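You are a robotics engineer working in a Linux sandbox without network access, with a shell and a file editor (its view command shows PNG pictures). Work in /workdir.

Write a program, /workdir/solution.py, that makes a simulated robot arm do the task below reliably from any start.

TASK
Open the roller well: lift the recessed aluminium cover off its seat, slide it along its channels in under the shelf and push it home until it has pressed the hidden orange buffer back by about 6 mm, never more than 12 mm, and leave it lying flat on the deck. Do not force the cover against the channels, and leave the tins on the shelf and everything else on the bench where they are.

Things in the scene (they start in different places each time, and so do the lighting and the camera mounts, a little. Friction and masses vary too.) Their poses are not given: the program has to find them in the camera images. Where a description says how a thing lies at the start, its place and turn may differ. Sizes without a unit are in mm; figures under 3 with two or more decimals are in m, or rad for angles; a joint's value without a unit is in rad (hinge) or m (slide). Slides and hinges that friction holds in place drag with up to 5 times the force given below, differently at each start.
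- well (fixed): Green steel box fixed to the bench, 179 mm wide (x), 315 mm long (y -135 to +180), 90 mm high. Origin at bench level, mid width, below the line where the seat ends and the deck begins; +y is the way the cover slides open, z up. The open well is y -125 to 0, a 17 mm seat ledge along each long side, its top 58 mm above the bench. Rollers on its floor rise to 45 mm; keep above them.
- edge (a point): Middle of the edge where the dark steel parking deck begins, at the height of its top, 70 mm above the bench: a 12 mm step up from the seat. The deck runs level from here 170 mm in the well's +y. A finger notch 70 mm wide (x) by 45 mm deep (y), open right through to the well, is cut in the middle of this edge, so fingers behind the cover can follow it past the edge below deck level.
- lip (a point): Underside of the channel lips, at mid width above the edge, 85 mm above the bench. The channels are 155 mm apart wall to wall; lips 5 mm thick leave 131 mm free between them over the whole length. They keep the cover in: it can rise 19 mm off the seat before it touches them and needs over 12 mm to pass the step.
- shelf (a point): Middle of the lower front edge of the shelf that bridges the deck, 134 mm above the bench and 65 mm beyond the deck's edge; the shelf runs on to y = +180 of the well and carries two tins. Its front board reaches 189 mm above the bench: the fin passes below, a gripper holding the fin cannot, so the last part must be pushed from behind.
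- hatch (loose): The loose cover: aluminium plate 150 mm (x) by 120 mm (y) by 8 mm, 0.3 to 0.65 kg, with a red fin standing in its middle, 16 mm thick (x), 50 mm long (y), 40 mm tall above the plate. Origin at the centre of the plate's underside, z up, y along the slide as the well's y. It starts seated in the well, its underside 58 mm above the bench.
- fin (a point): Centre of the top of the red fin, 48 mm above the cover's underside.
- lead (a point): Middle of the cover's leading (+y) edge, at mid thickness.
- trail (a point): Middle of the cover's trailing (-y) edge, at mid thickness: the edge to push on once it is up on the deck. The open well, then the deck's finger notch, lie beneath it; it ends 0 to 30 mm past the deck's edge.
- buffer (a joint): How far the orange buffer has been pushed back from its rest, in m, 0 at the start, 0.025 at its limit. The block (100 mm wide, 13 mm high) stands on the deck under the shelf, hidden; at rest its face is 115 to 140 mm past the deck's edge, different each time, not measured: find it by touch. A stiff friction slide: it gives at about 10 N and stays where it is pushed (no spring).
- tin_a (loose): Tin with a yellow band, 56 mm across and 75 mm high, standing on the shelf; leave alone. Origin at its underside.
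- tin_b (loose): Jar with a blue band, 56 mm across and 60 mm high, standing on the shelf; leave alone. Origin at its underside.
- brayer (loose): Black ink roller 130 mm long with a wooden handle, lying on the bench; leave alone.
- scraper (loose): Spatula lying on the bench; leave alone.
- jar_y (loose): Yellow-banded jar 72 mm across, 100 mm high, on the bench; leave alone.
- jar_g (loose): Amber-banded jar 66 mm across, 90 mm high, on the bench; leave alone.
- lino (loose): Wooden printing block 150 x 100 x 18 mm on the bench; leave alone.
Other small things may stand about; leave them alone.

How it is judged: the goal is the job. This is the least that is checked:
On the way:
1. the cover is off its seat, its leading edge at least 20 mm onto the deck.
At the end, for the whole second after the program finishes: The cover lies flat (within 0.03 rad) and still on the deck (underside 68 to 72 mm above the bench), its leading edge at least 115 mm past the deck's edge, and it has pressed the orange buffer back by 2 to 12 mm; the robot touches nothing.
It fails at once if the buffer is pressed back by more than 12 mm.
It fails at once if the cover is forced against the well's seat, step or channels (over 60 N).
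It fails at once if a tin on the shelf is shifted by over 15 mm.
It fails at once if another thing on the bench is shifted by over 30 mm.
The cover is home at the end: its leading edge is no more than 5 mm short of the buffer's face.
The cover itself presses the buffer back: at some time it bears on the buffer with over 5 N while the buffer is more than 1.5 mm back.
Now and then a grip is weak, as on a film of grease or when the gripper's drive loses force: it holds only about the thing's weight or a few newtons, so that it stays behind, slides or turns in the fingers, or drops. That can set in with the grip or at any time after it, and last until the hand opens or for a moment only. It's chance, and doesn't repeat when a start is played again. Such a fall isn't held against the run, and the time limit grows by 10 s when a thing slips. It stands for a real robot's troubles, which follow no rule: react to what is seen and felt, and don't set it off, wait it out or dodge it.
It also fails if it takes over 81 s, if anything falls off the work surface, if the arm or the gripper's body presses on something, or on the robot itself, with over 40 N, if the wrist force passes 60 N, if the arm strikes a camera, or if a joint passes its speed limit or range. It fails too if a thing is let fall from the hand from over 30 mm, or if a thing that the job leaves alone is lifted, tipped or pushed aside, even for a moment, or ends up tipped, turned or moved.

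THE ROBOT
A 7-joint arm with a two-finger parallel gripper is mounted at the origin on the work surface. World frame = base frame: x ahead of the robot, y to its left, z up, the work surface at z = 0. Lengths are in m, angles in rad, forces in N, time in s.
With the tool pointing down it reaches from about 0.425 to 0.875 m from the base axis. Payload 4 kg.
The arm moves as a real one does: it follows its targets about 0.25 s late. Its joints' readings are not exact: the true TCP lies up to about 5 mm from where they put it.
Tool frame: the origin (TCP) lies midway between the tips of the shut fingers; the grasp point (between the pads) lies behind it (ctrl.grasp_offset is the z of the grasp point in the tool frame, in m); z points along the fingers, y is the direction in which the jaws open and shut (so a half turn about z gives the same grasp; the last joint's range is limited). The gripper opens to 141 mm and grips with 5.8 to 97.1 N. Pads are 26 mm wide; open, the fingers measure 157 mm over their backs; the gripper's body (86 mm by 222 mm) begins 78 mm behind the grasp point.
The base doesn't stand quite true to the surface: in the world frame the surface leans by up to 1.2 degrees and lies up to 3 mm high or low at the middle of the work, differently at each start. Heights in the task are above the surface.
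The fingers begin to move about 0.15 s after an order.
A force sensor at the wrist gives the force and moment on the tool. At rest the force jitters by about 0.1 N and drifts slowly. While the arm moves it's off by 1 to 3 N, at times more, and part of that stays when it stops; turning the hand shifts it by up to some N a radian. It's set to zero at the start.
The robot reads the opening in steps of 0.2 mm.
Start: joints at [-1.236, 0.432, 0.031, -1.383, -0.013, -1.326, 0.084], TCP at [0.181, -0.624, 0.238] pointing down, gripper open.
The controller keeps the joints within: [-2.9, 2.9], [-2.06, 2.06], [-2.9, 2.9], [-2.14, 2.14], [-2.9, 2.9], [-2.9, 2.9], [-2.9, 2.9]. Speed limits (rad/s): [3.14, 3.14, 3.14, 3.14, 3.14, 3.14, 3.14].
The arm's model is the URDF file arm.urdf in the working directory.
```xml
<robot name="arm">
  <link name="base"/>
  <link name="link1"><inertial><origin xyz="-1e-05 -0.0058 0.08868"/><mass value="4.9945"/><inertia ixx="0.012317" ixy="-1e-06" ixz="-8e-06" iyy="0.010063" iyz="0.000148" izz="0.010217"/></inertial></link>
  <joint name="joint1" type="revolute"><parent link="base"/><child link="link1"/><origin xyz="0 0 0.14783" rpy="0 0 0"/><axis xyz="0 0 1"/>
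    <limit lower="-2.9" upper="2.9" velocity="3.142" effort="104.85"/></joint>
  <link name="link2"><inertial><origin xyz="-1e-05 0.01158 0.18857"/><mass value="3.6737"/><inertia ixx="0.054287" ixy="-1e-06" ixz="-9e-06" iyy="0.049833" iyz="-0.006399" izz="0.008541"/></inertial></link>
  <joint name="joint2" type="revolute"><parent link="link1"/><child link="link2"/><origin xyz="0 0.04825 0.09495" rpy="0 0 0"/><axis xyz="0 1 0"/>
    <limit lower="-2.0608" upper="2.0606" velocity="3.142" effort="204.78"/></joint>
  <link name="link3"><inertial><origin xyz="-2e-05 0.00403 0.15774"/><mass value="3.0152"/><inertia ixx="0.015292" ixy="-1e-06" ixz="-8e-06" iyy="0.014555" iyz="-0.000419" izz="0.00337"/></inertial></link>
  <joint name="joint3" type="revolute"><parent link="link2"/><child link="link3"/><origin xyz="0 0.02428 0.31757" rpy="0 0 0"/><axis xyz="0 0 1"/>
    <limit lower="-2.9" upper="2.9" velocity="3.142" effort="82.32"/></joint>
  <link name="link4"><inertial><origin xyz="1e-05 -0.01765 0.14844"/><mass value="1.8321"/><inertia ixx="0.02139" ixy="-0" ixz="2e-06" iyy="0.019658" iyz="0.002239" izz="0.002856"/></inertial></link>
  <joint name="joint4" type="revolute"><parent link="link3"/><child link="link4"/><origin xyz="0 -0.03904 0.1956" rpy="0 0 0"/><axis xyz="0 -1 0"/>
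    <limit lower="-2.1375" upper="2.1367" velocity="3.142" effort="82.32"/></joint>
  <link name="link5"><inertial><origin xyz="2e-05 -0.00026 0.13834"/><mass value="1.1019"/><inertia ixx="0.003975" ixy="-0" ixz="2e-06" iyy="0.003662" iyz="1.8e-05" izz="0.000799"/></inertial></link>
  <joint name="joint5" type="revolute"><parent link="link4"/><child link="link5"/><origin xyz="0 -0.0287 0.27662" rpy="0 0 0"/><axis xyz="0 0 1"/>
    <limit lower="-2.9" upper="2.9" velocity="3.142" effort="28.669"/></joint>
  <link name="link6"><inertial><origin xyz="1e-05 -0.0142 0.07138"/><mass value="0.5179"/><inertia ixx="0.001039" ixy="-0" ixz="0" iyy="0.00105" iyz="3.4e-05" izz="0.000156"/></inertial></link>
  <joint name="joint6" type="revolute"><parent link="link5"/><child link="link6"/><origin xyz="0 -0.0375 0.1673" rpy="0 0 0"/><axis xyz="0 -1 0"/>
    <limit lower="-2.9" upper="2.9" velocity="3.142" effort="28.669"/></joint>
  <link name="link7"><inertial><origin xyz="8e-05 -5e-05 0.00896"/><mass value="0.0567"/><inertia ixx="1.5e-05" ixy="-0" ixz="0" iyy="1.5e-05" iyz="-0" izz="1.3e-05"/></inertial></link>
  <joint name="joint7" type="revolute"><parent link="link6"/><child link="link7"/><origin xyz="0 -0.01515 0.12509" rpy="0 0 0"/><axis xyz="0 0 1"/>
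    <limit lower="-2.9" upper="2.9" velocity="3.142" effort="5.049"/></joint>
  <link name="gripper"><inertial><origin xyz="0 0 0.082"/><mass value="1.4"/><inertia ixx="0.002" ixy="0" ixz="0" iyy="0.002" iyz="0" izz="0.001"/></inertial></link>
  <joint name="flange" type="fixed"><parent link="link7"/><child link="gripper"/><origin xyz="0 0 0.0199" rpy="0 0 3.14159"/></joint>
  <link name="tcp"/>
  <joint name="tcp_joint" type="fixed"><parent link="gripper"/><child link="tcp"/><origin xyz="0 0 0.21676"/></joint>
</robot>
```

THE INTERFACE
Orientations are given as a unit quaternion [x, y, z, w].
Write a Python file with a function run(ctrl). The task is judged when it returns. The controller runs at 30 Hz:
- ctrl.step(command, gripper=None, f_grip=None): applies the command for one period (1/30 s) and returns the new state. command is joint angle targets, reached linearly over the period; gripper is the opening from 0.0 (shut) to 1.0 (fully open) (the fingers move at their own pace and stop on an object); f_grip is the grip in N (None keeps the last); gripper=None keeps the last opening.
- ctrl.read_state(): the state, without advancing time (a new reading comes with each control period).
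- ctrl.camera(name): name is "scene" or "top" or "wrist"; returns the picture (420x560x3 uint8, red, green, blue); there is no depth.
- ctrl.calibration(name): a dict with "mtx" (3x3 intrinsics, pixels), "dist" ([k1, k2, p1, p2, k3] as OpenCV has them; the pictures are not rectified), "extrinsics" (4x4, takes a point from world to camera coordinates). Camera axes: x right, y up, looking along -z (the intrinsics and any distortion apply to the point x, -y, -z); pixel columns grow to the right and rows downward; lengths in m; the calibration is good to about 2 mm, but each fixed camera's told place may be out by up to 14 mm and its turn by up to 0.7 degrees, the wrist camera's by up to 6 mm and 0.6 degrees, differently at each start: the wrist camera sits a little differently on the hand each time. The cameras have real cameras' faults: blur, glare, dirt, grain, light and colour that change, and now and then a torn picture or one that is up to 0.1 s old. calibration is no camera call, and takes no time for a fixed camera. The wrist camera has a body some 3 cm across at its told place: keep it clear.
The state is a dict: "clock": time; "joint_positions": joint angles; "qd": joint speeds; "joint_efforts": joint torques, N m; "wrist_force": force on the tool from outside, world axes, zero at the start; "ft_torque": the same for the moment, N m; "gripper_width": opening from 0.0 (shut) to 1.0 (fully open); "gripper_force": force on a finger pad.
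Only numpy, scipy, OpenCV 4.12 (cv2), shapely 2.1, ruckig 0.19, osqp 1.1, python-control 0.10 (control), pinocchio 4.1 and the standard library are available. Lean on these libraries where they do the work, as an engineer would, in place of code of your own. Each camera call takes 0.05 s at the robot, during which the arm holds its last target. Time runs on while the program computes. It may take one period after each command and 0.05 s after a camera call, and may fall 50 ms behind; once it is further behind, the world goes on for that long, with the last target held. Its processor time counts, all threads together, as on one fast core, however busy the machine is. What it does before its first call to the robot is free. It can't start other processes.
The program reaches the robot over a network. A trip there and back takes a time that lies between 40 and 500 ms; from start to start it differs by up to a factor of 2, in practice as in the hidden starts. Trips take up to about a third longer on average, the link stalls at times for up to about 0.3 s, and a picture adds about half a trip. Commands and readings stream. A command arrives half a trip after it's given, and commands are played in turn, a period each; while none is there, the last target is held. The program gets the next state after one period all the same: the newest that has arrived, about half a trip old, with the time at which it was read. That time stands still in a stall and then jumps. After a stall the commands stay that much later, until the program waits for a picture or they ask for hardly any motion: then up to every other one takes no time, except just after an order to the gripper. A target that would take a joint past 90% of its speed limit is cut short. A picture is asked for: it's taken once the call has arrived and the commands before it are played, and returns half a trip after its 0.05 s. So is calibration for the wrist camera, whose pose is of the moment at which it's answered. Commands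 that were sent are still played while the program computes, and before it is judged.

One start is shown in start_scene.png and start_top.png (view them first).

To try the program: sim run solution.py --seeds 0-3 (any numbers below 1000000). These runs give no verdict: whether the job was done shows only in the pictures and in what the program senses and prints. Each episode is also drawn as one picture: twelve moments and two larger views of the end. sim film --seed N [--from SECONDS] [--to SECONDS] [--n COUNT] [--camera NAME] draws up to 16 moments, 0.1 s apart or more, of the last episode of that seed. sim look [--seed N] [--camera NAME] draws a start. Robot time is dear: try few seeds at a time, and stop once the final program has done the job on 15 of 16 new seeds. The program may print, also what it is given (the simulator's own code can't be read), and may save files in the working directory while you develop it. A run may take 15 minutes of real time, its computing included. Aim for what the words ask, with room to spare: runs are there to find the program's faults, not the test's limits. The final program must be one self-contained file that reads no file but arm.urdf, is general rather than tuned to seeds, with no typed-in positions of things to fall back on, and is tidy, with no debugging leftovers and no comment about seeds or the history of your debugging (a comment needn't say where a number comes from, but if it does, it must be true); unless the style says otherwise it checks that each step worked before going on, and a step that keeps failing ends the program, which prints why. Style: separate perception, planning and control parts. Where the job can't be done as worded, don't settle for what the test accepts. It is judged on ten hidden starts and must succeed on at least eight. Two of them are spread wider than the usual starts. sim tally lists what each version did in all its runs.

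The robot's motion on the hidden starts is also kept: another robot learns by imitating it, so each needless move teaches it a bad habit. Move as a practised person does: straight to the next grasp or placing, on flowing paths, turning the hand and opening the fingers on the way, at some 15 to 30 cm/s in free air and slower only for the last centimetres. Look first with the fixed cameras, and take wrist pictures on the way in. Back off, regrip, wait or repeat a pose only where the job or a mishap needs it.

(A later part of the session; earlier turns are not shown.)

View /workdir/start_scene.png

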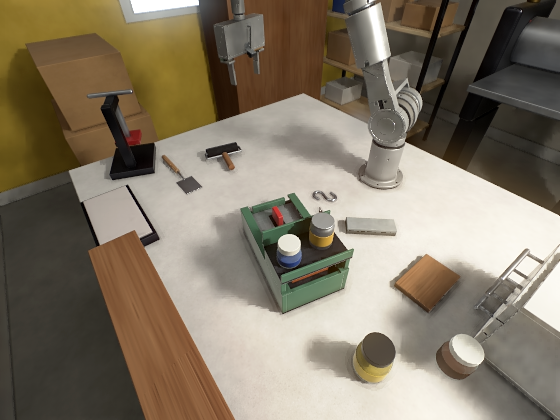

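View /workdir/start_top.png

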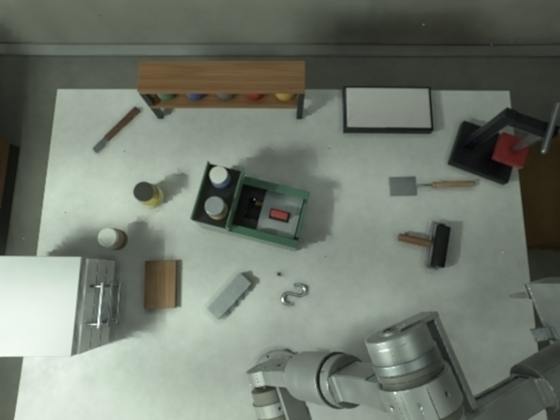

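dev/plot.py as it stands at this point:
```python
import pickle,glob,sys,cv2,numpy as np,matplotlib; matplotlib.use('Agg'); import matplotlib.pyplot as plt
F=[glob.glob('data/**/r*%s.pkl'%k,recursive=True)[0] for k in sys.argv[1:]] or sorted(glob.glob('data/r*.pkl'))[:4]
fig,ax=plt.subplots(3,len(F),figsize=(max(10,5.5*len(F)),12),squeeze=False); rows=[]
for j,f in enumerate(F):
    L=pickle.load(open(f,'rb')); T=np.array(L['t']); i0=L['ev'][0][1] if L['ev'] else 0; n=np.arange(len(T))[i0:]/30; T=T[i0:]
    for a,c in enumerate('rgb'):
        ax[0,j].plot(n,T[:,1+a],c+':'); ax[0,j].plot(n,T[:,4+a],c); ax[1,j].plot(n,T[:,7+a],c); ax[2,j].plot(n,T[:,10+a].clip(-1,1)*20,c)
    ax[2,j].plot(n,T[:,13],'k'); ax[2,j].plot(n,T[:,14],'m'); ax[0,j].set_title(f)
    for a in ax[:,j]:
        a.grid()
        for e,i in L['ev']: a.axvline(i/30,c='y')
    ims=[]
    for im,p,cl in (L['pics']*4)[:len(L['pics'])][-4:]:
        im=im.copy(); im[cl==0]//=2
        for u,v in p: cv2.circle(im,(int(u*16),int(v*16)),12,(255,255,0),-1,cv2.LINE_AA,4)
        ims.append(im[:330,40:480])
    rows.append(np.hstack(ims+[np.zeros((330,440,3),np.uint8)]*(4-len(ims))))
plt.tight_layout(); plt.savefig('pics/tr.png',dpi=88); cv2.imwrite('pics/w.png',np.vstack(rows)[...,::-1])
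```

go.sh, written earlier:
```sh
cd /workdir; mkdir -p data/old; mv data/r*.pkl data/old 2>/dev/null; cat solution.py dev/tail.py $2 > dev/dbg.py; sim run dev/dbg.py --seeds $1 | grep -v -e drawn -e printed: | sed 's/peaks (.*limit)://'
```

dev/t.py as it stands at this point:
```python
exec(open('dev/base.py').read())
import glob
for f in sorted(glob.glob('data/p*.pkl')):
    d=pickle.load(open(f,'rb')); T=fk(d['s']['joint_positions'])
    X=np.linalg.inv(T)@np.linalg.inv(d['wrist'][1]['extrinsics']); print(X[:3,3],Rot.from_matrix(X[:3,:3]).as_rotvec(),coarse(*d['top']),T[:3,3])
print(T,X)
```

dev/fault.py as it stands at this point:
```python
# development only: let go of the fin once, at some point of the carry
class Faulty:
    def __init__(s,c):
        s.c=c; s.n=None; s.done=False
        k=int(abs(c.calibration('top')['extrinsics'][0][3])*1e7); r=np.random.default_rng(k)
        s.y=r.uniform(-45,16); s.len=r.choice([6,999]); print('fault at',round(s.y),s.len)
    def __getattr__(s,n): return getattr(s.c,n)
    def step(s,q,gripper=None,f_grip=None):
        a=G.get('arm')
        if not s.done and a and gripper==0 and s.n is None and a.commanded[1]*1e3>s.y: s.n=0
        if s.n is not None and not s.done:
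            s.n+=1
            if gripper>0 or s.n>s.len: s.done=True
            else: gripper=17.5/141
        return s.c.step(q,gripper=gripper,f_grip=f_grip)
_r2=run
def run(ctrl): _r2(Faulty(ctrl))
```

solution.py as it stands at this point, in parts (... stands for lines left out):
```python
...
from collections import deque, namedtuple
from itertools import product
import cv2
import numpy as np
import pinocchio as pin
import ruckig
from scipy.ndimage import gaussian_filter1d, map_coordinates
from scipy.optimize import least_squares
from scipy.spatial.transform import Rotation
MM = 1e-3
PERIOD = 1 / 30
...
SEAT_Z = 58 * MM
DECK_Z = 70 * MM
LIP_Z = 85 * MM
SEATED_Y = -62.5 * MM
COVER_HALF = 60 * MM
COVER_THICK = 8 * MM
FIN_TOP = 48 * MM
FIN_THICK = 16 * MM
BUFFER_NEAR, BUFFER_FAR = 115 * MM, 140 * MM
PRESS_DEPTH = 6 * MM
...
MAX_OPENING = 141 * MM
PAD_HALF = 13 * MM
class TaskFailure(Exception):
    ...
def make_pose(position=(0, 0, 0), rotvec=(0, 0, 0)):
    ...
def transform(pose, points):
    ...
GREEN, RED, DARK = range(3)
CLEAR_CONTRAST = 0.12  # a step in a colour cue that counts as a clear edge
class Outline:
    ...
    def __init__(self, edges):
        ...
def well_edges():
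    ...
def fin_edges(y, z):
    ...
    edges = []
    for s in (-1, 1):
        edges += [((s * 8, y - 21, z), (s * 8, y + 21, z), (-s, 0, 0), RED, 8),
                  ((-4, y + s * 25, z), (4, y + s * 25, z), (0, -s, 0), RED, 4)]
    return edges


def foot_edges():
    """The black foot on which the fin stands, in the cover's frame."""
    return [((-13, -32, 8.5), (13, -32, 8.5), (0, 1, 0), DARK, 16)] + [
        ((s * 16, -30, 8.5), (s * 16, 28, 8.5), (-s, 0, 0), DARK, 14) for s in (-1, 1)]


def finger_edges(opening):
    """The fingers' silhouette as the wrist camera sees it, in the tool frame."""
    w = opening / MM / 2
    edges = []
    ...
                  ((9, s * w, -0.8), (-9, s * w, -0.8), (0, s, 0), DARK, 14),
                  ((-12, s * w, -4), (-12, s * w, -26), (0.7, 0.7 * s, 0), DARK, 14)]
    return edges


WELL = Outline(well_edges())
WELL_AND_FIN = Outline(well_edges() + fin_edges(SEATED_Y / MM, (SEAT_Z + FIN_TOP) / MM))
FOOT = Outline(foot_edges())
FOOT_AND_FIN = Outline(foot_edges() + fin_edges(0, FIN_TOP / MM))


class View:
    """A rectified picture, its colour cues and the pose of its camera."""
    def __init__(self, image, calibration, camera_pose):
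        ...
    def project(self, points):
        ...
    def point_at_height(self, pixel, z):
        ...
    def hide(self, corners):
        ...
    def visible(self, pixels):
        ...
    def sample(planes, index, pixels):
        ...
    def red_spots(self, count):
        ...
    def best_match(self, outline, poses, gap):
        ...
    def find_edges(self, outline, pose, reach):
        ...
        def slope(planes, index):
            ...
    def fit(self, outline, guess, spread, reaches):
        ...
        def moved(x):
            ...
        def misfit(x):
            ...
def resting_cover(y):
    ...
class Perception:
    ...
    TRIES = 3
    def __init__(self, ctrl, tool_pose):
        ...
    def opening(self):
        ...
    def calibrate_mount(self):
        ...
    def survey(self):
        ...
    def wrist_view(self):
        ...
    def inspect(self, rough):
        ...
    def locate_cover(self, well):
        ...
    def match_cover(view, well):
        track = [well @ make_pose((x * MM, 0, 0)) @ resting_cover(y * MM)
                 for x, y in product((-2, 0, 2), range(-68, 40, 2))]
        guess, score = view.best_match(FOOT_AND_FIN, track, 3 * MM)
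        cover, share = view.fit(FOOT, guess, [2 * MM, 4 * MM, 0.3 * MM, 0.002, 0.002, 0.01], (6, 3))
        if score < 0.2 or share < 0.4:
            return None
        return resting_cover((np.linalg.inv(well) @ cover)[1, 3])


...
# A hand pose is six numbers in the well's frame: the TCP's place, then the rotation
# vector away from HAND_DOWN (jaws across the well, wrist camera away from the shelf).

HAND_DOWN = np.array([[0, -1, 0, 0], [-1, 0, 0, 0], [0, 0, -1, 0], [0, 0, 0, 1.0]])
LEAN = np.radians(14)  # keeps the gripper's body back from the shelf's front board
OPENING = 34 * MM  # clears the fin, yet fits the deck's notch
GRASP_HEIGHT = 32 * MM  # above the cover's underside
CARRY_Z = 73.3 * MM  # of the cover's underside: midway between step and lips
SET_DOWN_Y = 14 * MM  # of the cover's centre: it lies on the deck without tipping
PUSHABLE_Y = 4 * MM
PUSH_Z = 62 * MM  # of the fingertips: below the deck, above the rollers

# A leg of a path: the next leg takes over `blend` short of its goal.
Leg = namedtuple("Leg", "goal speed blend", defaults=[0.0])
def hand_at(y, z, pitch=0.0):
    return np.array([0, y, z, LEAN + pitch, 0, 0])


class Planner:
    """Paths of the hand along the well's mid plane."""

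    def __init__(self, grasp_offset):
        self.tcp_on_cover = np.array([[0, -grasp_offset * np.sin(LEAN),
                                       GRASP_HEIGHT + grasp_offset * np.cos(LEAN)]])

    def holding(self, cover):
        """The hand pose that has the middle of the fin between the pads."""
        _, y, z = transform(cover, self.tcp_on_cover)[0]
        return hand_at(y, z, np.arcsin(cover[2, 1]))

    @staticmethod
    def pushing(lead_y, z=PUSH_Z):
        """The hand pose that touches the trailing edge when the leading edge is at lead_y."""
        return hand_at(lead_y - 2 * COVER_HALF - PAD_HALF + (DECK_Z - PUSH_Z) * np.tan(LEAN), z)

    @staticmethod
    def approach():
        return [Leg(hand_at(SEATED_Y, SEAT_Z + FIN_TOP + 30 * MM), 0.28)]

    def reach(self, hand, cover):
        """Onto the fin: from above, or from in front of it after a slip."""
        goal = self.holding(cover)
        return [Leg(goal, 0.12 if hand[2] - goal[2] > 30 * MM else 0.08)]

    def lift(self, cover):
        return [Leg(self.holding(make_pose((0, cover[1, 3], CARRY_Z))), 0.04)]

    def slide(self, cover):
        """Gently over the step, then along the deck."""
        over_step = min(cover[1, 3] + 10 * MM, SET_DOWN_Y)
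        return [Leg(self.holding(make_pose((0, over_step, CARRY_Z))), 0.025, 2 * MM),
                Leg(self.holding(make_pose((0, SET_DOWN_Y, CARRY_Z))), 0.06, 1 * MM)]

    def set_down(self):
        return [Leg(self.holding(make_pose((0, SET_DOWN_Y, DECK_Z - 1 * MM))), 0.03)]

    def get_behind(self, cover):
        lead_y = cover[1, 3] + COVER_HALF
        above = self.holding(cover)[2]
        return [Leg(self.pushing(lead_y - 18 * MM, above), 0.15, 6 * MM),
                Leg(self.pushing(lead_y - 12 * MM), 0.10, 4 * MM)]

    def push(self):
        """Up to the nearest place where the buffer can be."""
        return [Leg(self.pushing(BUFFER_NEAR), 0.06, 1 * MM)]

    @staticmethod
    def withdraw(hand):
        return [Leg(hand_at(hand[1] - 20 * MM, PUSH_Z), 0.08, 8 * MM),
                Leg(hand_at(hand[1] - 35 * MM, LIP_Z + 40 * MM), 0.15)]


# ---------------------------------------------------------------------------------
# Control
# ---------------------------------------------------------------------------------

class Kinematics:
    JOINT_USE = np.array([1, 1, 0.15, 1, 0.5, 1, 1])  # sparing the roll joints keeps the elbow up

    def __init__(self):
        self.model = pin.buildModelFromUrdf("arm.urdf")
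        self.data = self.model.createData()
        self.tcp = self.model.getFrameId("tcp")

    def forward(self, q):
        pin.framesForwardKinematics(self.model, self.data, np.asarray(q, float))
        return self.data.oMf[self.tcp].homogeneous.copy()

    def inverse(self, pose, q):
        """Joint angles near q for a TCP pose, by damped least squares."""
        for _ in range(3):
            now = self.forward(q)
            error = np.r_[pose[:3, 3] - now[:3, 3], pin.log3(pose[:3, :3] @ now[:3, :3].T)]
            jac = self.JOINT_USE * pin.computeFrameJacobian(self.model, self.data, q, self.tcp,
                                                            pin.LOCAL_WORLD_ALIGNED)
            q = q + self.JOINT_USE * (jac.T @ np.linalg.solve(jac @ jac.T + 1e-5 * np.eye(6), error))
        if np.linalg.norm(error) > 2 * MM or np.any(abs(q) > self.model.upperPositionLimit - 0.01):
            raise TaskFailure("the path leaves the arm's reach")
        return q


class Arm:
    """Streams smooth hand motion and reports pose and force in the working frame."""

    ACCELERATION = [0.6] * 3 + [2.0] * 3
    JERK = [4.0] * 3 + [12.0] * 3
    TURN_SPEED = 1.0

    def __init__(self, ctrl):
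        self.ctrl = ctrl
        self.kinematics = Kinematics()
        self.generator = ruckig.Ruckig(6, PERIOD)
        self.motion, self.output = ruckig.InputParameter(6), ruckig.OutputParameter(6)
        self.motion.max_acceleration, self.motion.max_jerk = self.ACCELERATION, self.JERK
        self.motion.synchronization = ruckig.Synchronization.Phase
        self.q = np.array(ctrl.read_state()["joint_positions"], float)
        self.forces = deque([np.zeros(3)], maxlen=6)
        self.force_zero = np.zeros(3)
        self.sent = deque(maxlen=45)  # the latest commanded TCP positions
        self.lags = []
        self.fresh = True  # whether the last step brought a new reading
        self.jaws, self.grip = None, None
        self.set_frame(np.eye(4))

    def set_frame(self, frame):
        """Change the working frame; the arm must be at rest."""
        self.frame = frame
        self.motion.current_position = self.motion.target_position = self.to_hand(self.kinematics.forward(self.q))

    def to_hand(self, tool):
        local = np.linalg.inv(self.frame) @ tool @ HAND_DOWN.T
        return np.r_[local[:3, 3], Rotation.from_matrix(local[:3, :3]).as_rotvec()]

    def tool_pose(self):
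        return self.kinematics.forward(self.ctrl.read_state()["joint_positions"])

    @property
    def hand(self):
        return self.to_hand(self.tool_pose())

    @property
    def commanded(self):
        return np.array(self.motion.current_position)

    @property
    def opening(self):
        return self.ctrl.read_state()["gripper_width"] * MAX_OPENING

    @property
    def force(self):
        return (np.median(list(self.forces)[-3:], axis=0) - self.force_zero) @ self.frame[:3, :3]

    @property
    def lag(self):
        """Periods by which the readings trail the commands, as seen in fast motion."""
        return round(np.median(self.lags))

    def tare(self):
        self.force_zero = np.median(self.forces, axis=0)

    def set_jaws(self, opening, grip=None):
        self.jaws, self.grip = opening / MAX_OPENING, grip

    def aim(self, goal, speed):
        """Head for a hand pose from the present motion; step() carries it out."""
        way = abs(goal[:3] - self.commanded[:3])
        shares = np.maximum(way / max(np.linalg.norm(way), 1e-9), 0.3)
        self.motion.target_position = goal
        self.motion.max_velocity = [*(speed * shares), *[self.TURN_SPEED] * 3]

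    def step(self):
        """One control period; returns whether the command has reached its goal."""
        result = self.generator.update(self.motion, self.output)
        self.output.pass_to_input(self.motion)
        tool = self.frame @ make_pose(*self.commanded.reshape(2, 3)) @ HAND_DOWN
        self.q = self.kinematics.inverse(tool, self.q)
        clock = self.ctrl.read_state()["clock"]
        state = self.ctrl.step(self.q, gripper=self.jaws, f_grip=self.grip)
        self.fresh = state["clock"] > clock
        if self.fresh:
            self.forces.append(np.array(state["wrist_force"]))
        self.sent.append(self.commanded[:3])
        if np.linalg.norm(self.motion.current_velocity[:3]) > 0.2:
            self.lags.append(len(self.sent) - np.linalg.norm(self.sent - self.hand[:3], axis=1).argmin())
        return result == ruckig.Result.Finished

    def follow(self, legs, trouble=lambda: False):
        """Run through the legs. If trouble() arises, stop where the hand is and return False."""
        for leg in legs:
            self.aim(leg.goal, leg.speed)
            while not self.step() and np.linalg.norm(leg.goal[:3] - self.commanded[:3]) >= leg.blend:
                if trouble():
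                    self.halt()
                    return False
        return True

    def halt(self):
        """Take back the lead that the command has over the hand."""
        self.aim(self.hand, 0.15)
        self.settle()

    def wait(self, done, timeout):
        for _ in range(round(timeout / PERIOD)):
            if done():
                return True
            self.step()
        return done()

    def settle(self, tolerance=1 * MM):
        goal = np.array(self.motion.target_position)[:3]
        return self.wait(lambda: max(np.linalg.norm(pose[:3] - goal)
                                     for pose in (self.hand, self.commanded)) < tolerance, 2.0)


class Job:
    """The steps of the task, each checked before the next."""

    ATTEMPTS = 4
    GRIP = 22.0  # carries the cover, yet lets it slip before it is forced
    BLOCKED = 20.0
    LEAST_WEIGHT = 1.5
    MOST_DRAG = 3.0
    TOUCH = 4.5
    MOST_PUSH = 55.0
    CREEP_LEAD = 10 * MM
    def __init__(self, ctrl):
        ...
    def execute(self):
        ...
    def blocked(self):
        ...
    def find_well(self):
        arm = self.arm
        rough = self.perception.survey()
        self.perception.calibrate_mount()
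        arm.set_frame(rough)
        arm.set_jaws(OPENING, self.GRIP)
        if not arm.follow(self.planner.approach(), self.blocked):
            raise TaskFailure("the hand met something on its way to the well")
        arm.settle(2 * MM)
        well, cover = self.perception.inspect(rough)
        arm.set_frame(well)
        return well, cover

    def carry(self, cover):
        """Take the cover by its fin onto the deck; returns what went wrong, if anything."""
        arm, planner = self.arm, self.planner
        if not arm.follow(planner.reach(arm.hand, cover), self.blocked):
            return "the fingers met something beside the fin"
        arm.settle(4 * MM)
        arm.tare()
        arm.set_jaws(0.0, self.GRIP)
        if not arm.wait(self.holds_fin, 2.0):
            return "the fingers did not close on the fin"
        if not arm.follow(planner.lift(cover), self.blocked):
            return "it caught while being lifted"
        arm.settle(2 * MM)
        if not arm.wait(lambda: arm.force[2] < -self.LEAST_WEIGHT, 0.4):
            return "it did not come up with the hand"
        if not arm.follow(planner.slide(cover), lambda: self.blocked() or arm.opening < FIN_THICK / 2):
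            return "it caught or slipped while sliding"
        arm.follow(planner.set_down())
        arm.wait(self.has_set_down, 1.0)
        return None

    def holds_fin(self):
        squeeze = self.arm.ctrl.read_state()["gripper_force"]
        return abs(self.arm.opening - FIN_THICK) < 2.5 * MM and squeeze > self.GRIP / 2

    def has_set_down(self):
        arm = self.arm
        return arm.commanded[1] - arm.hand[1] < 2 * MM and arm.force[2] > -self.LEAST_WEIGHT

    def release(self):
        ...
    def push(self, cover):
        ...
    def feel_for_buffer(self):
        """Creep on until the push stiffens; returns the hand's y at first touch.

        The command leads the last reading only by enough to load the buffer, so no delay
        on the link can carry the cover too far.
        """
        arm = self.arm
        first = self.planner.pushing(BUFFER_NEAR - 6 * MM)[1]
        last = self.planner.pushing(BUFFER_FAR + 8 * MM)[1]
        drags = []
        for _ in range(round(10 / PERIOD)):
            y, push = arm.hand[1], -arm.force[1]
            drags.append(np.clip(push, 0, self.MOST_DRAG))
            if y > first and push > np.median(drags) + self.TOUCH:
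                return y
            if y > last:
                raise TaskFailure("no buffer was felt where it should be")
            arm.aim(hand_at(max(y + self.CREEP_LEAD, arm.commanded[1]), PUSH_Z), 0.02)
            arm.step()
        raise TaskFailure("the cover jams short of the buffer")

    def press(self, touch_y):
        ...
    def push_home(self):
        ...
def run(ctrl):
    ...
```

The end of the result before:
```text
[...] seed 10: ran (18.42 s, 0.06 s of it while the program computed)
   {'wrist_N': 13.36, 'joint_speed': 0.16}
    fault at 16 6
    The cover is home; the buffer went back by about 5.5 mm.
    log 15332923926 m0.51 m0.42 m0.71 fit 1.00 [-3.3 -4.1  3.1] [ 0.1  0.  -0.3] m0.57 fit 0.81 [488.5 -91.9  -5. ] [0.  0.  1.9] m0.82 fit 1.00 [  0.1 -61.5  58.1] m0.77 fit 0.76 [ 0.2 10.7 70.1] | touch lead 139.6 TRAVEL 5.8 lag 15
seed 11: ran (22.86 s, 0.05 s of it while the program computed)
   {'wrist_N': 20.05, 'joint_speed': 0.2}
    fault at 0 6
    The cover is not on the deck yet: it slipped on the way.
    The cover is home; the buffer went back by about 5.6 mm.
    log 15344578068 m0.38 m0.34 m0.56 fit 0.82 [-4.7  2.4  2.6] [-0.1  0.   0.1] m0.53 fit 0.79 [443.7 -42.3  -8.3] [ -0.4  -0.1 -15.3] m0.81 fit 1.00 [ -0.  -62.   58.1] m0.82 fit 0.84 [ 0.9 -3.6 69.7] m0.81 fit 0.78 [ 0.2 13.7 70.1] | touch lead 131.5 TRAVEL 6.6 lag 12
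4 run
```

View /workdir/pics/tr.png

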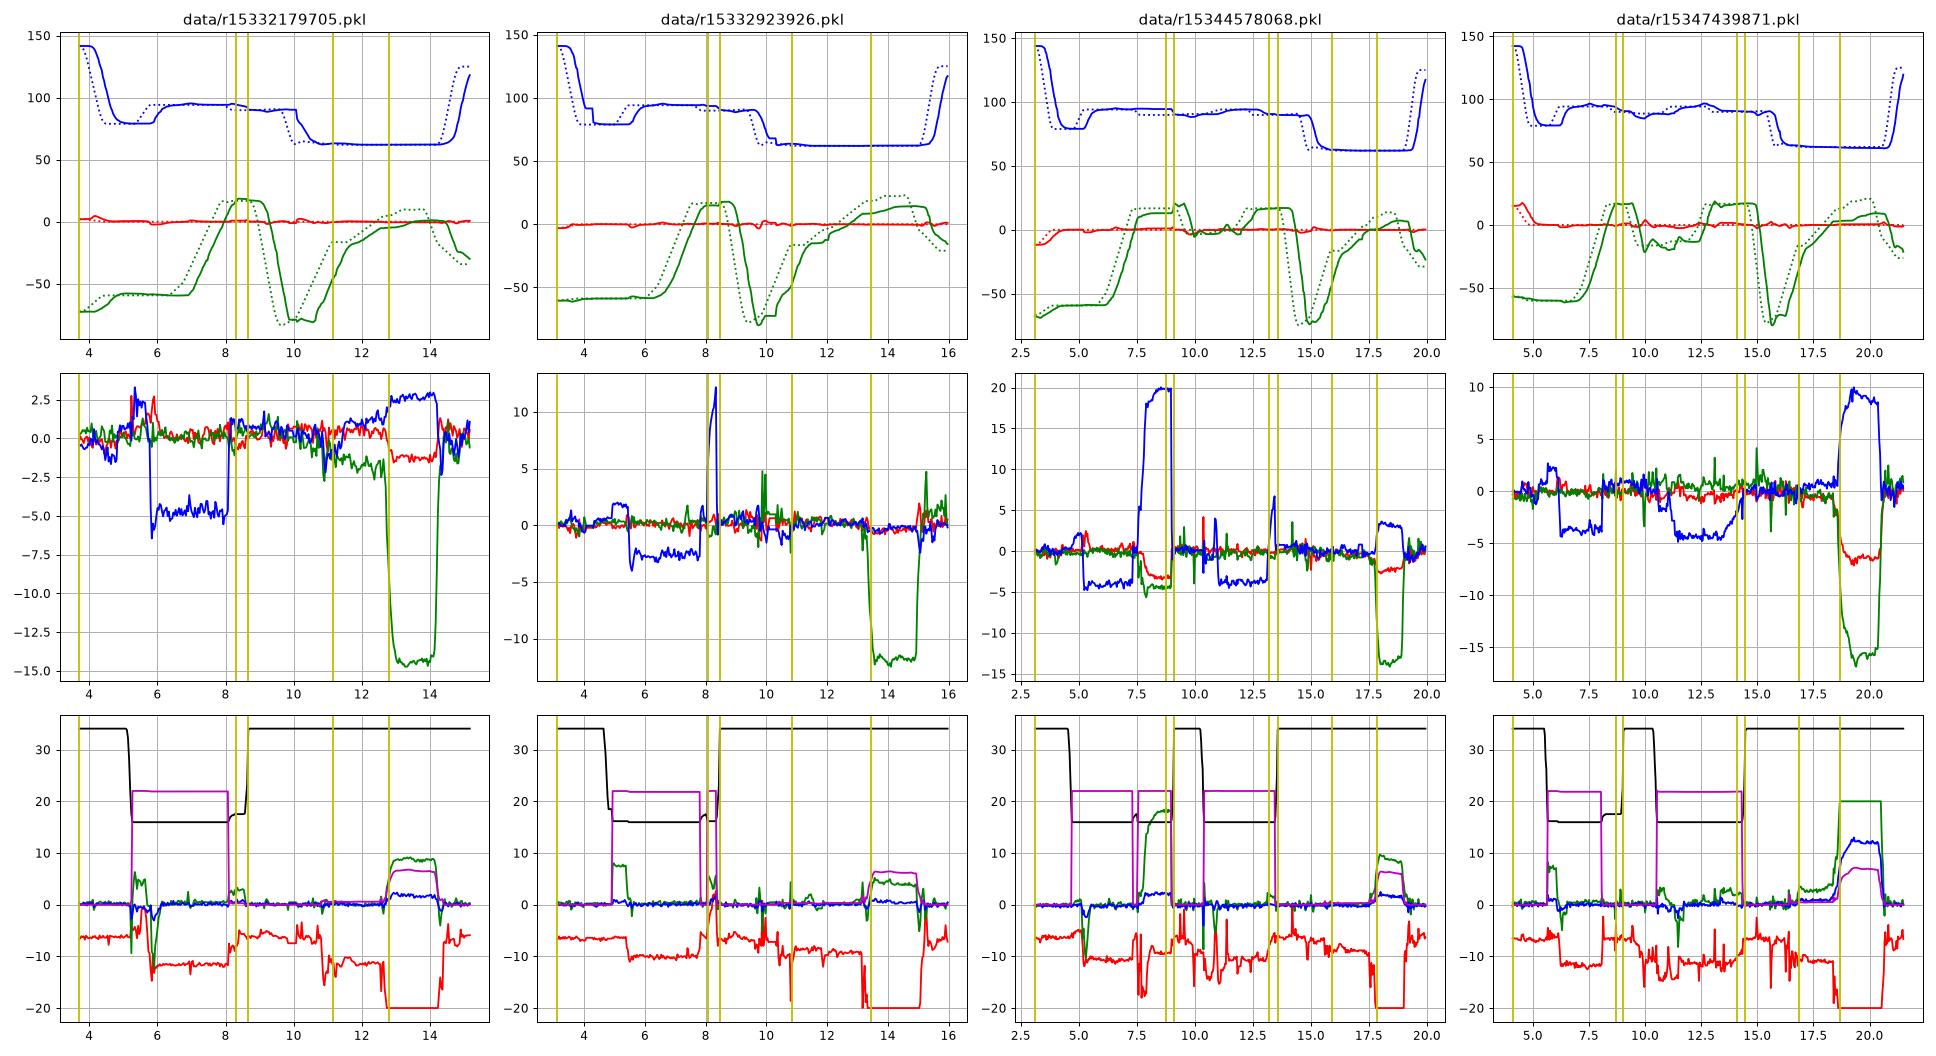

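```bash
cd /workdir; python3 dev/plot.py 15291837316 15244302024; sim film --seed 6 --from 23 --to 34 --n 6 --camera wrist
```

View /workdir/pics/tr.png

View /workdir/pics/w.png

```text
picture: /workdir/pics/part_0_6.png
```

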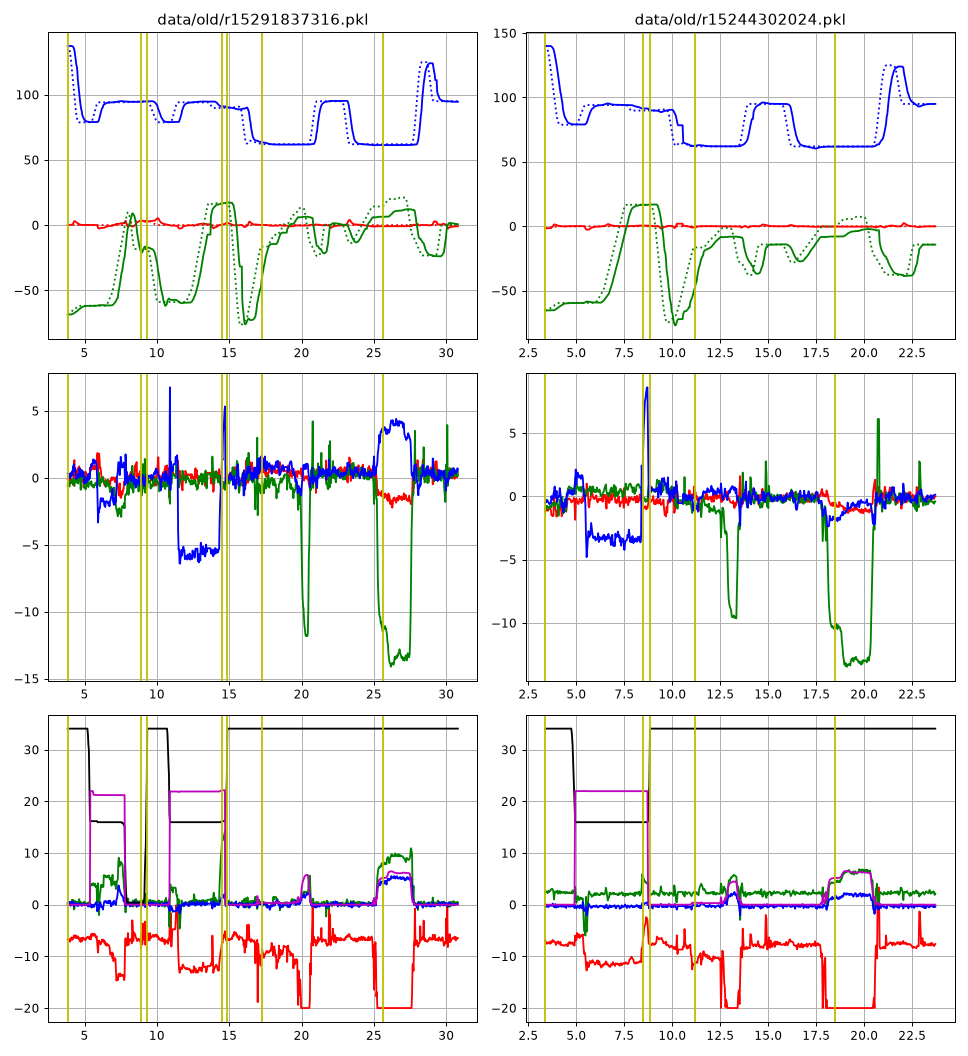

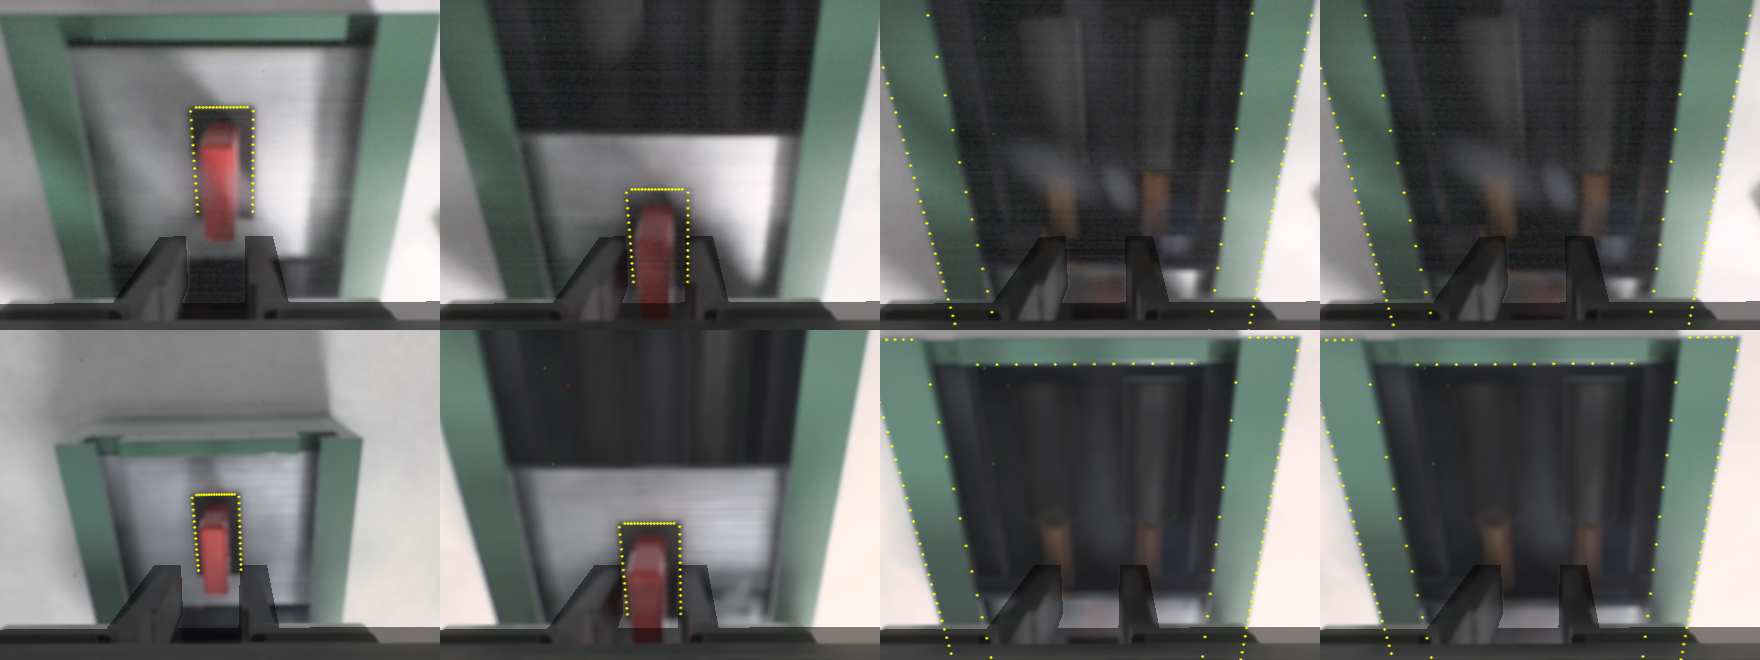

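```bash
cd /workdir; python3 - <<'E'
s=open('solution.py').read()
def rep(a,b):
    global s
    assert a in s,a
    s=s.replace(a,b)
rep('''def foot_edges():
    """The black foot on which the fin stands, in the cover's frame."""
    return [((-13, -32, 8.5), (13, -32, 8.5), (0, 1, 0), DARK, 16)] + [
        ((s * 16, -30, 8.5), (s * 16, 28, 8.5), (-s, 0, 0), DARK, 14) for s in (-1, 1)]
''','''def cover_edges():
    """The trailing edge and the fin's black foot, in the cover's frame."""
    return [((-48, -60, 8), (48, -60, 8), (0, -1, 0), DARK, 16),
            ((-13, -32, 8.5), (13, -32, 8.5), (0, 1, 0), DARK, 16),
            ((-16, -30, 8.5), (-16, 28, 8.5), (1, 0, 0), DARK, 14),
            ((16, -30, 8.5), (16, 28, 8.5), (-1, 0, 0), DARK, 14)]
''')
s=s.replace("foot_edges","cover_edges").replace("FOOT","COVER")
rep("score < 0.2 or share < 0.4","score < 0.3 or share < 0.3")
rep("CARRY_Z = 73.3","CARRY_Z = 73.5")
rep("LEAST_WEIGHT = 1.5","LEAST_WEIGHT = 1.3  # felt when the cover hangs in the hand")
rep("BLOCKED = 20.0","BLOCKED = 20.0  # wrist force at which an ordinary move is stopped")
rep("MOST_DRAG = 3.0","MOST_DRAG = 3.0  # of the cover sliding freely")
rep("TOUCH = 4.5","TOUCH = 4.5  # rise above the drag that marks the buffer")
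rep("MOST_PUSH = 55.0","MOST_PUSH = 55.0  # below the wrist's limit")
rep('''        arm.settle(2 * MM)
        well, cover''','''        arm.settle(1 * MM)
        well, cover''')
rep('''        self.settle()
''','''        self.settle(3 * MM)
''')
rep("def settle(self, tolerance=1 * MM)","def settle(self, tolerance)")
rep('''        if not arm.wait(self.holds_fin, 2.0):
            return "the fingers did not close on the fin"''','''        arm.wait(lambda: arm.opening < FIN_THICK + 2 * MM, 2.0)
        if not arm.wait(self.holds_fin, 0.5):
            return "the fingers got no firm hold of the fin"''')
rep("self.blocked() or arm.opening < FIN_THICK / 2","self.blocked() or not self.holds_fin()")
rep('''        squeeze = self.arm.ctrl.read_state()["gripper_force"]
        return abs(self.arm.opening - FIN_THICK) < 2.5 * MM and squeeze > self.GRIP / 2''','''        return abs(self.arm.opening - FIN_THICK) < 2.5 * MM and self.arm.squeeze > self.GRIP / 2''')
rep('''    @property
    def force(self):''','''    @property
    def squeeze(self):
        return self.ctrl.read_state()["gripper_force"]

    @property
    def force(self):''')
rep('''        return arm.commanded[1] - arm.hand[1] < 2 * MM and arm.force[2] > -self.LEAST_WEIGHT''','''        return arm.commanded[1] - arm.hand[1] < 5 * MM and arm.force[2] > -self.LEAST_WEIGHT''')
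rep("BUFFER_NEAR - 6 * MM","BUFFER_NEAR - 8 * MM")
rep("BUFFER_FAR + 8 * MM","BUFFER_FAR + 10 * MM")
rep('''    def reach(self, hand, cover):
        """Onto the fin: from above, or from in front of it after a slip."""
        goal = self.holding(cover)
        return [Leg(goal, 0.12 if hand[2] - goal[2] > 30 * MM else 0.08)]
''','''    def reach(self, cover):
        """Onto the fin: from above, or along it after a slip."""
        return [Leg(self.holding(cover), 0.12)]
''')
rep("planner.reach(arm.hand, cover)","planner.reach(cover)")
open('solution.py','w').write(s)
E
cat > dev/off.py <<'E'
import sys; sys.path.insert(0,'.'); sys.dont_write_bytecode=True
from solution import *
import pickle,glob
np.set_printoptions(precision=2,suppress=True,linewidth=170)
bm=View.best_match; last=[]
def b(self,*a): r=bm(self,*a); last.append(round(float(r[1]),2)); return r
View.best_match=b
class C:
    def __init__(s,d,n,blank=None): s.d,s.n,s.b=d,n,blank
    def calibration(s,n): return s.d[s.n][1]
    def camera(s,n):
        im=s.d[s.n][0].copy()
        if s.b: im[115:270,150:390]=np.median(im[115:270,150:390],axis=(0,1))
        return im
for f in sorted(glob.glob('data/p*.pkl')):
    d=pickle.load(open(f,'rb'))
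    for n,bl in(('top',0),('scene',0),('top',1)):
        p=Perception.__new__(Perception); p.ctrl=C(d,n,bl); p.TRIES=1
        try: w=p.survey(); print(n,w[:2,3]*1e3,round(np.degrees(np.arctan2(w[1,0],w[0,0]))),last[-1],end=' | ')
        except TaskFailure: print(n,'none',last[-1],end=' | ')
    print()
class F:
    def __init__(s): s.q=np.array([-1.236,.432,.031,-1.383,-.013,-1.326,.084]); s.t=0; s.Q=[]
    def read_state(s): return dict(joint_positions=s.q,clock=s.t,wrist_force=np.zeros(3))
    def step(s,q,**k): s.q=q; s.t+=1; s.Q.append(q); return s.read_state()
mx=np.zeros(7);v=0
for x,y,a in product((.40,.55,.72),(-.22,.28),(-35,0,35)):
    c=F(); A=Arm(c); P=Planner(-.0115); A.set_frame(make_pose((x,y,0),(0,0,np.radians(a)))); cv=resting_cover(SEATED_Y)
    try: A.follow(P.approach()+P.reach(cv)+P.lift(cv)+P.slide(cv)+P.get_behind(resting_cover(.014))+[Leg(P.pushing(.16),.05)])
    except TaskFailure as e: print(x,y,a,e,c.q); continue
    mx=np.maximum(mx,abs(np.array(c.Q)).max(0)); v=max(v,abs(np.diff(c.Q,axis=0)).max()*30)
print(mx,v)
for f in sorted(glob.glob('data/**/r15[1-9]*.pkl',recursive=True)):
    L=pickle.load(open(f,'rb')); i=[i for e,i in L['ev'] if e=='push'][0]; T=np.array(L['t'])[i:]
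    k=np.argmax(T[:,6]+3<80); print('front of finger when it drops below cover top +2: %.0f (trail -46), max|x| %.1f minz %.1f'%(T[k,5]+13,abs(T[k:,4]).max(),T[:,6].min()))
E
python3 dev/off.py; sed -i 's/r.uniform(-45,16)/r.uniform(-42,-5)/; s/\[6,999\]/[6,6,999]/' dev/fault.py; bash dev/go.sh 12-15 dev/fault.py;  python3 dev/plot.py
```

View /workdir/pics/tr.png

```text
top [492.83  48.56] 0 0.45 | scene [532.31  46.68] -8 0.3 | top none 0.08 | 
top [632.98 105.67] 2 0.44 | scene [616.76 123.07] 3 0.47 | top none 0.1 | 
top [ 631.96 -116.89] 12 0.41 | scene [637.03 -99.98] 12 0.5 | top none 0.11 | 
top [495.61  41.43] 3 0.34 | scene [473.03  37.31] 4 0.5 | top none 0.12 | 
top [641.43 162.88] -2 0.37 | scene [647.01  39.51] 180 0.52 | top none 0.07 | 
top [527.08 -33.99] -4 0.42 | scene [521.29 -19.82] -4 0.47 | top none 0.11 | 
top [479.87  95.71] 0 0.46 | scene [490.17 100.91] 0 0.52 | top none 0.12 | 
top [ 475.57 -108.49] -11 0.44 | scene [ 480.15 -127.33] -11 0.47 | top none 0.11 | 
0.4 0.28 -35 the path leaves the arm's reach [-0.69 -0.08  0.04 -2.12  0.13 -1.14  1.01]
0.4 0.28 0 the path leaves the arm's reach [-0.46 -0.06  0.04 -2.12  0.14 -1.14  0.97]
[1.24 1.04 0.06 2.08 0.33 1.71 2.6 ] 0.8555981538865542
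front of finger when it drops below cover top +2: -59 (trail -46), max|x| 2.7 minz 60.4
front of finger when it drops below cover top +2: -54 (trail -46), max|x| 3.4 minz 61.0
front of finger when it drops below cover top +2: -57 (trail -46), max|x| 2.5 minz 60.6
front of finger when it drops below cover top +2: -55 (trail -46), max|x| 2.5 minz 60.4
front of finger when it drops below cover top +2: -60 (trail -46), max|x| 4.0 minz 61.2
front of finger when it drops below cover top +2: -66 (trail -46), max|x| 2.0 minz 62.0
front of finger when it drops below cover top +2: -60 (trail -46), max|x| 2.8 minz 62.0
front of finger when it drops below cover top +2: -59 (trail -46), max|x| 2.0 minz 61.9
front of finger when it drops below cover top +2: -59 (trail -46), max|x| 2.4 minz 60.8
seed 12: stopped at 0.51 s: the program stopped with an error, or used up its computing time (0.51 s)
   {'wrist_N': 0.79, 'joint_speed': 0.0}
    Traceback (most recent call last):
      File "/workdir/dev/dbg.py", line 748, in run
        def run(ctrl): _r2(Faulty(ctrl))
                       ~~~^^^^^^^^^^^^^^
      File "/workdir/dev/dbg.py", line 728, in run
        try: _run(ctrl)
             ~~~~^^^^^^
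      File "/workdir/dev/dbg.py", line 694, in run
        pressed = job.execute()
      File "/workdir/dev/dbg.py", line 562, in execute
        well, cover = self.find_well()
                      ~~~~~~~~~~~~~~^^
      File "/workdir/dev/dbg.py", line 581, in find_well
        self.perception.calibrate_mount()
        ~~~~~~~~~~~~~~~~~~~~~~~~~~~~~~~^^
      File "/workdir/dev/dbg.py", line 255, in calibrate_mount
        hand, share = view.fit(fingers, guess, [4 * MM] * 3 + [0.003, 0.003, 0.005], (5, 3, 2))
                      ~~~~~~~~^^^^^^^^^^^^^^^^^^^^^^^^^^^^^^^^^^^^^^^^^^^^^^^^^^^^^^^^^^^^^^^^^
      File "/workdir/dev/dbg.py", line 709, in g
        if after: after(self,r,*a)
                  ~~~~~^^^^^^^^^^^
      File "/workdir/dev/dbg.py", line 719, in _fit
        if o is FOOT and 'well' in G: S.append(str((np.linalg.inv(G['well'])@r[0])[:3,3]*1e3))
                ^^^^
    NameError: name 'FOOT' is not defined
    fault at -31 999
    log 15769548505 m0.44 m0.40 m0.69 fit 1.00
seed 13: stopped at 0.54 s: the program stopped with an error, or used up its computing time (0.54 s)
   {'wrist_N': 0.71, 'joint_speed': 0.0}
    Traceback (most recent call last):
      File "/workdir/dev/dbg.py", line 748, in run
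        def run(ctrl): _r2(Faulty(ctrl))
                       ~~~^^^^^^^^^^^^^^
      File "/workdir/dev/dbg.py", line 728, in run
        try: _run(ctrl)
             ~~~~^^^^^^
      File "/workdir/dev/dbg.py", line 694, in run
        pressed = job.execute()
      File "/workdir/dev/dbg.py", line 562, in execute
        well, cover = self.find_well()
                      ~~~~~~~~~~~~~~^^
      File "/workdir/dev/dbg.py", line 581, in find_well
        self.perception.calibrate_mount()
        ~~~~~~~~~~~~~~~~~~~~~~~~~~~~~~~^^
      File "/workdir/dev/dbg.py", line 255, in calibrate_mount
        hand, share = view.fit(fingers, guess, [4 * MM] * 3 + [0.003, 0.003, 0.005], (5, 3, 2))
                      ~~~~~~~~^^^^^^^^^^^^^^^^^^^^^^^^^^^^^^^^^^^^^^^^^^^^^^^^^^^^^^^^^^^^^^^^^
      File "/workdir/dev/dbg.py", line 709, in g
        if after: after(self,r,*a)
                  ~~~~~^^^^^^^^^^^
      File "/workdir/dev/dbg.py", line 719, in _fit
        if o is FOOT and 'well' in G: S.append(str((np.linalg.inv(G['well'])@r[0])[:3,3]*1e3))
                ^^^^
    NameError: name 'FOOT' is not defined
    fault at -29 6
    log 15769634402 m0.52 m0.45 m0.72 fit 0.99
seed 14: stopped at 0.68 s: the program stopped with an error, or used up its computing time (0.68 s)
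   {'wrist_N': 0.22, 'joint_speed': 0.0}
    Traceback (most recent call last):
      File "/workdir/dev/dbg.py", line 748, in run
        def run(ctrl): _r2(Faulty(ctrl))
                       ~~~^^^^^^^^^^^^^^
      File "/workdir/dev/dbg.py", line 728, in run
        try: _run(ctrl)
             ~~~~^^^^^^
      File "/workdir/dev/dbg.py", line 694, in run
        pressed = job.execute()
      File "/workdir/dev/dbg.py", line 562, in execute
        well, cover = self.find_well()
                      ~~~~~~~~~~~~~~^^
      File "/workdir/dev/dbg.py", line 581, in find_well
        self.perception.calibrate_mount()
        ~~~~~~~~~~~~~~~~~~~~~~~~~~~~~~~^^
      File "/workdir/dev/dbg.py", line 255, in calibrate_mount
        hand, share = view.fit(fingers, guess, [4 * MM] * 3 + [0.003, 0.003, 0.005], (5, 3, 2))
                      ~~~~~~~~^^^^^^^^^^^^^^^^^^^^^^^^^^^^^^^^^^^^^^^^^^^^^^^^^^^^^^^^^^^^^^^^^
      File "/workdir/dev/dbg.py", line 709, in g
        if after: after(self,r,*a)
                  ~~~~~^^^^^^^^^^^
      File "/workdir/dev/dbg.py", line 719, in _fit
        if o is FOOT and 'well' in G: S.append(str((np.linalg.inv(G['well'])@r[0])[:3,3]*1e3))
                ^^^^
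    NameError: name 'FOOT' is not defined
    fault at -21 6
    log 15769824070 m0.52 m0.43 m0.74 fit 1.00
seed 15: stopped at 0.68 s: the program stopped with an error, or used up its computing time (0.68 s)
   {'wrist_N': 0.45, 'joint_speed': 0.0}
    Traceback (most recent call last):
      File "/workdir/dev/dbg.py", line 748, in run
        def run(ctrl): _r2(Faulty(ctrl))
                       ~~~^^^^^^^^^^^^^^
      File "/workdir/dev/dbg.py", line 728, in run
        try: _run(ctrl)
             ~~~~^^^^^^
      File "/workdir/dev/dbg.py", line 694, in run
        pressed = job.execute()
      File "/workdir/dev/dbg.py", line 562, in execute
        well, cover = self.find_well()
                      ~~~~~~~~~~~~~~^^
      File "/workdir/dev/dbg.py", line 581, in find_well
        self.perception.calibrate_mount()
        ~~~~~~~~~~~~~~~~~~~~~~~~~~~~~~~^^
      File "/workdir/dev/dbg.py", line 255, in calibrate_mount
        hand, share = view.fit(fingers, guess, [4 * MM] * 3 + [0.003, 0.003, 0.005], (5, 3, 2))
                      ~~~~~~~~^^^^^^^^^^^^^^^^^^^^^^^^^^^^^^^^^^^^^^^^^^^^^^^^^^^^^^^^^^^^^^^^^
      File "/workdir/dev/dbg.py", line 709, in g
        if after: after(self,r,*a)
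                  ~~~~~^^^^^^^^^^^
      File "/workdir/dev/dbg.py", line 719, in _fit
        if o is FOOT and 'well' in G: S.append(str((np.linalg.inv(G['well'])@r[0])[:3,3]*1e3))
                ^^^^
    NameError: name 'FOOT' is not defined
    fault at -8 999
    log 15769837045 m0.45 m0.42 m0.73 fit 1.00
4 run
Traceback (most recent call last):
  File "/workdir/dev/plot.py", line 7, in <module>
    ax[0,j].plot(n,T[:,1+a],c+':'); ax[0,j].plot(n,T[:,4+a],c); ax[1,j].plot(n,T[:,7+a],c); ax[2,j].plot(n,T[:,10+a].clip(-1,1)*20,c)
                   ~^^^^^^^
IndexError: too many indices for array: array is 1-dimensional, but 2 were indexed
```

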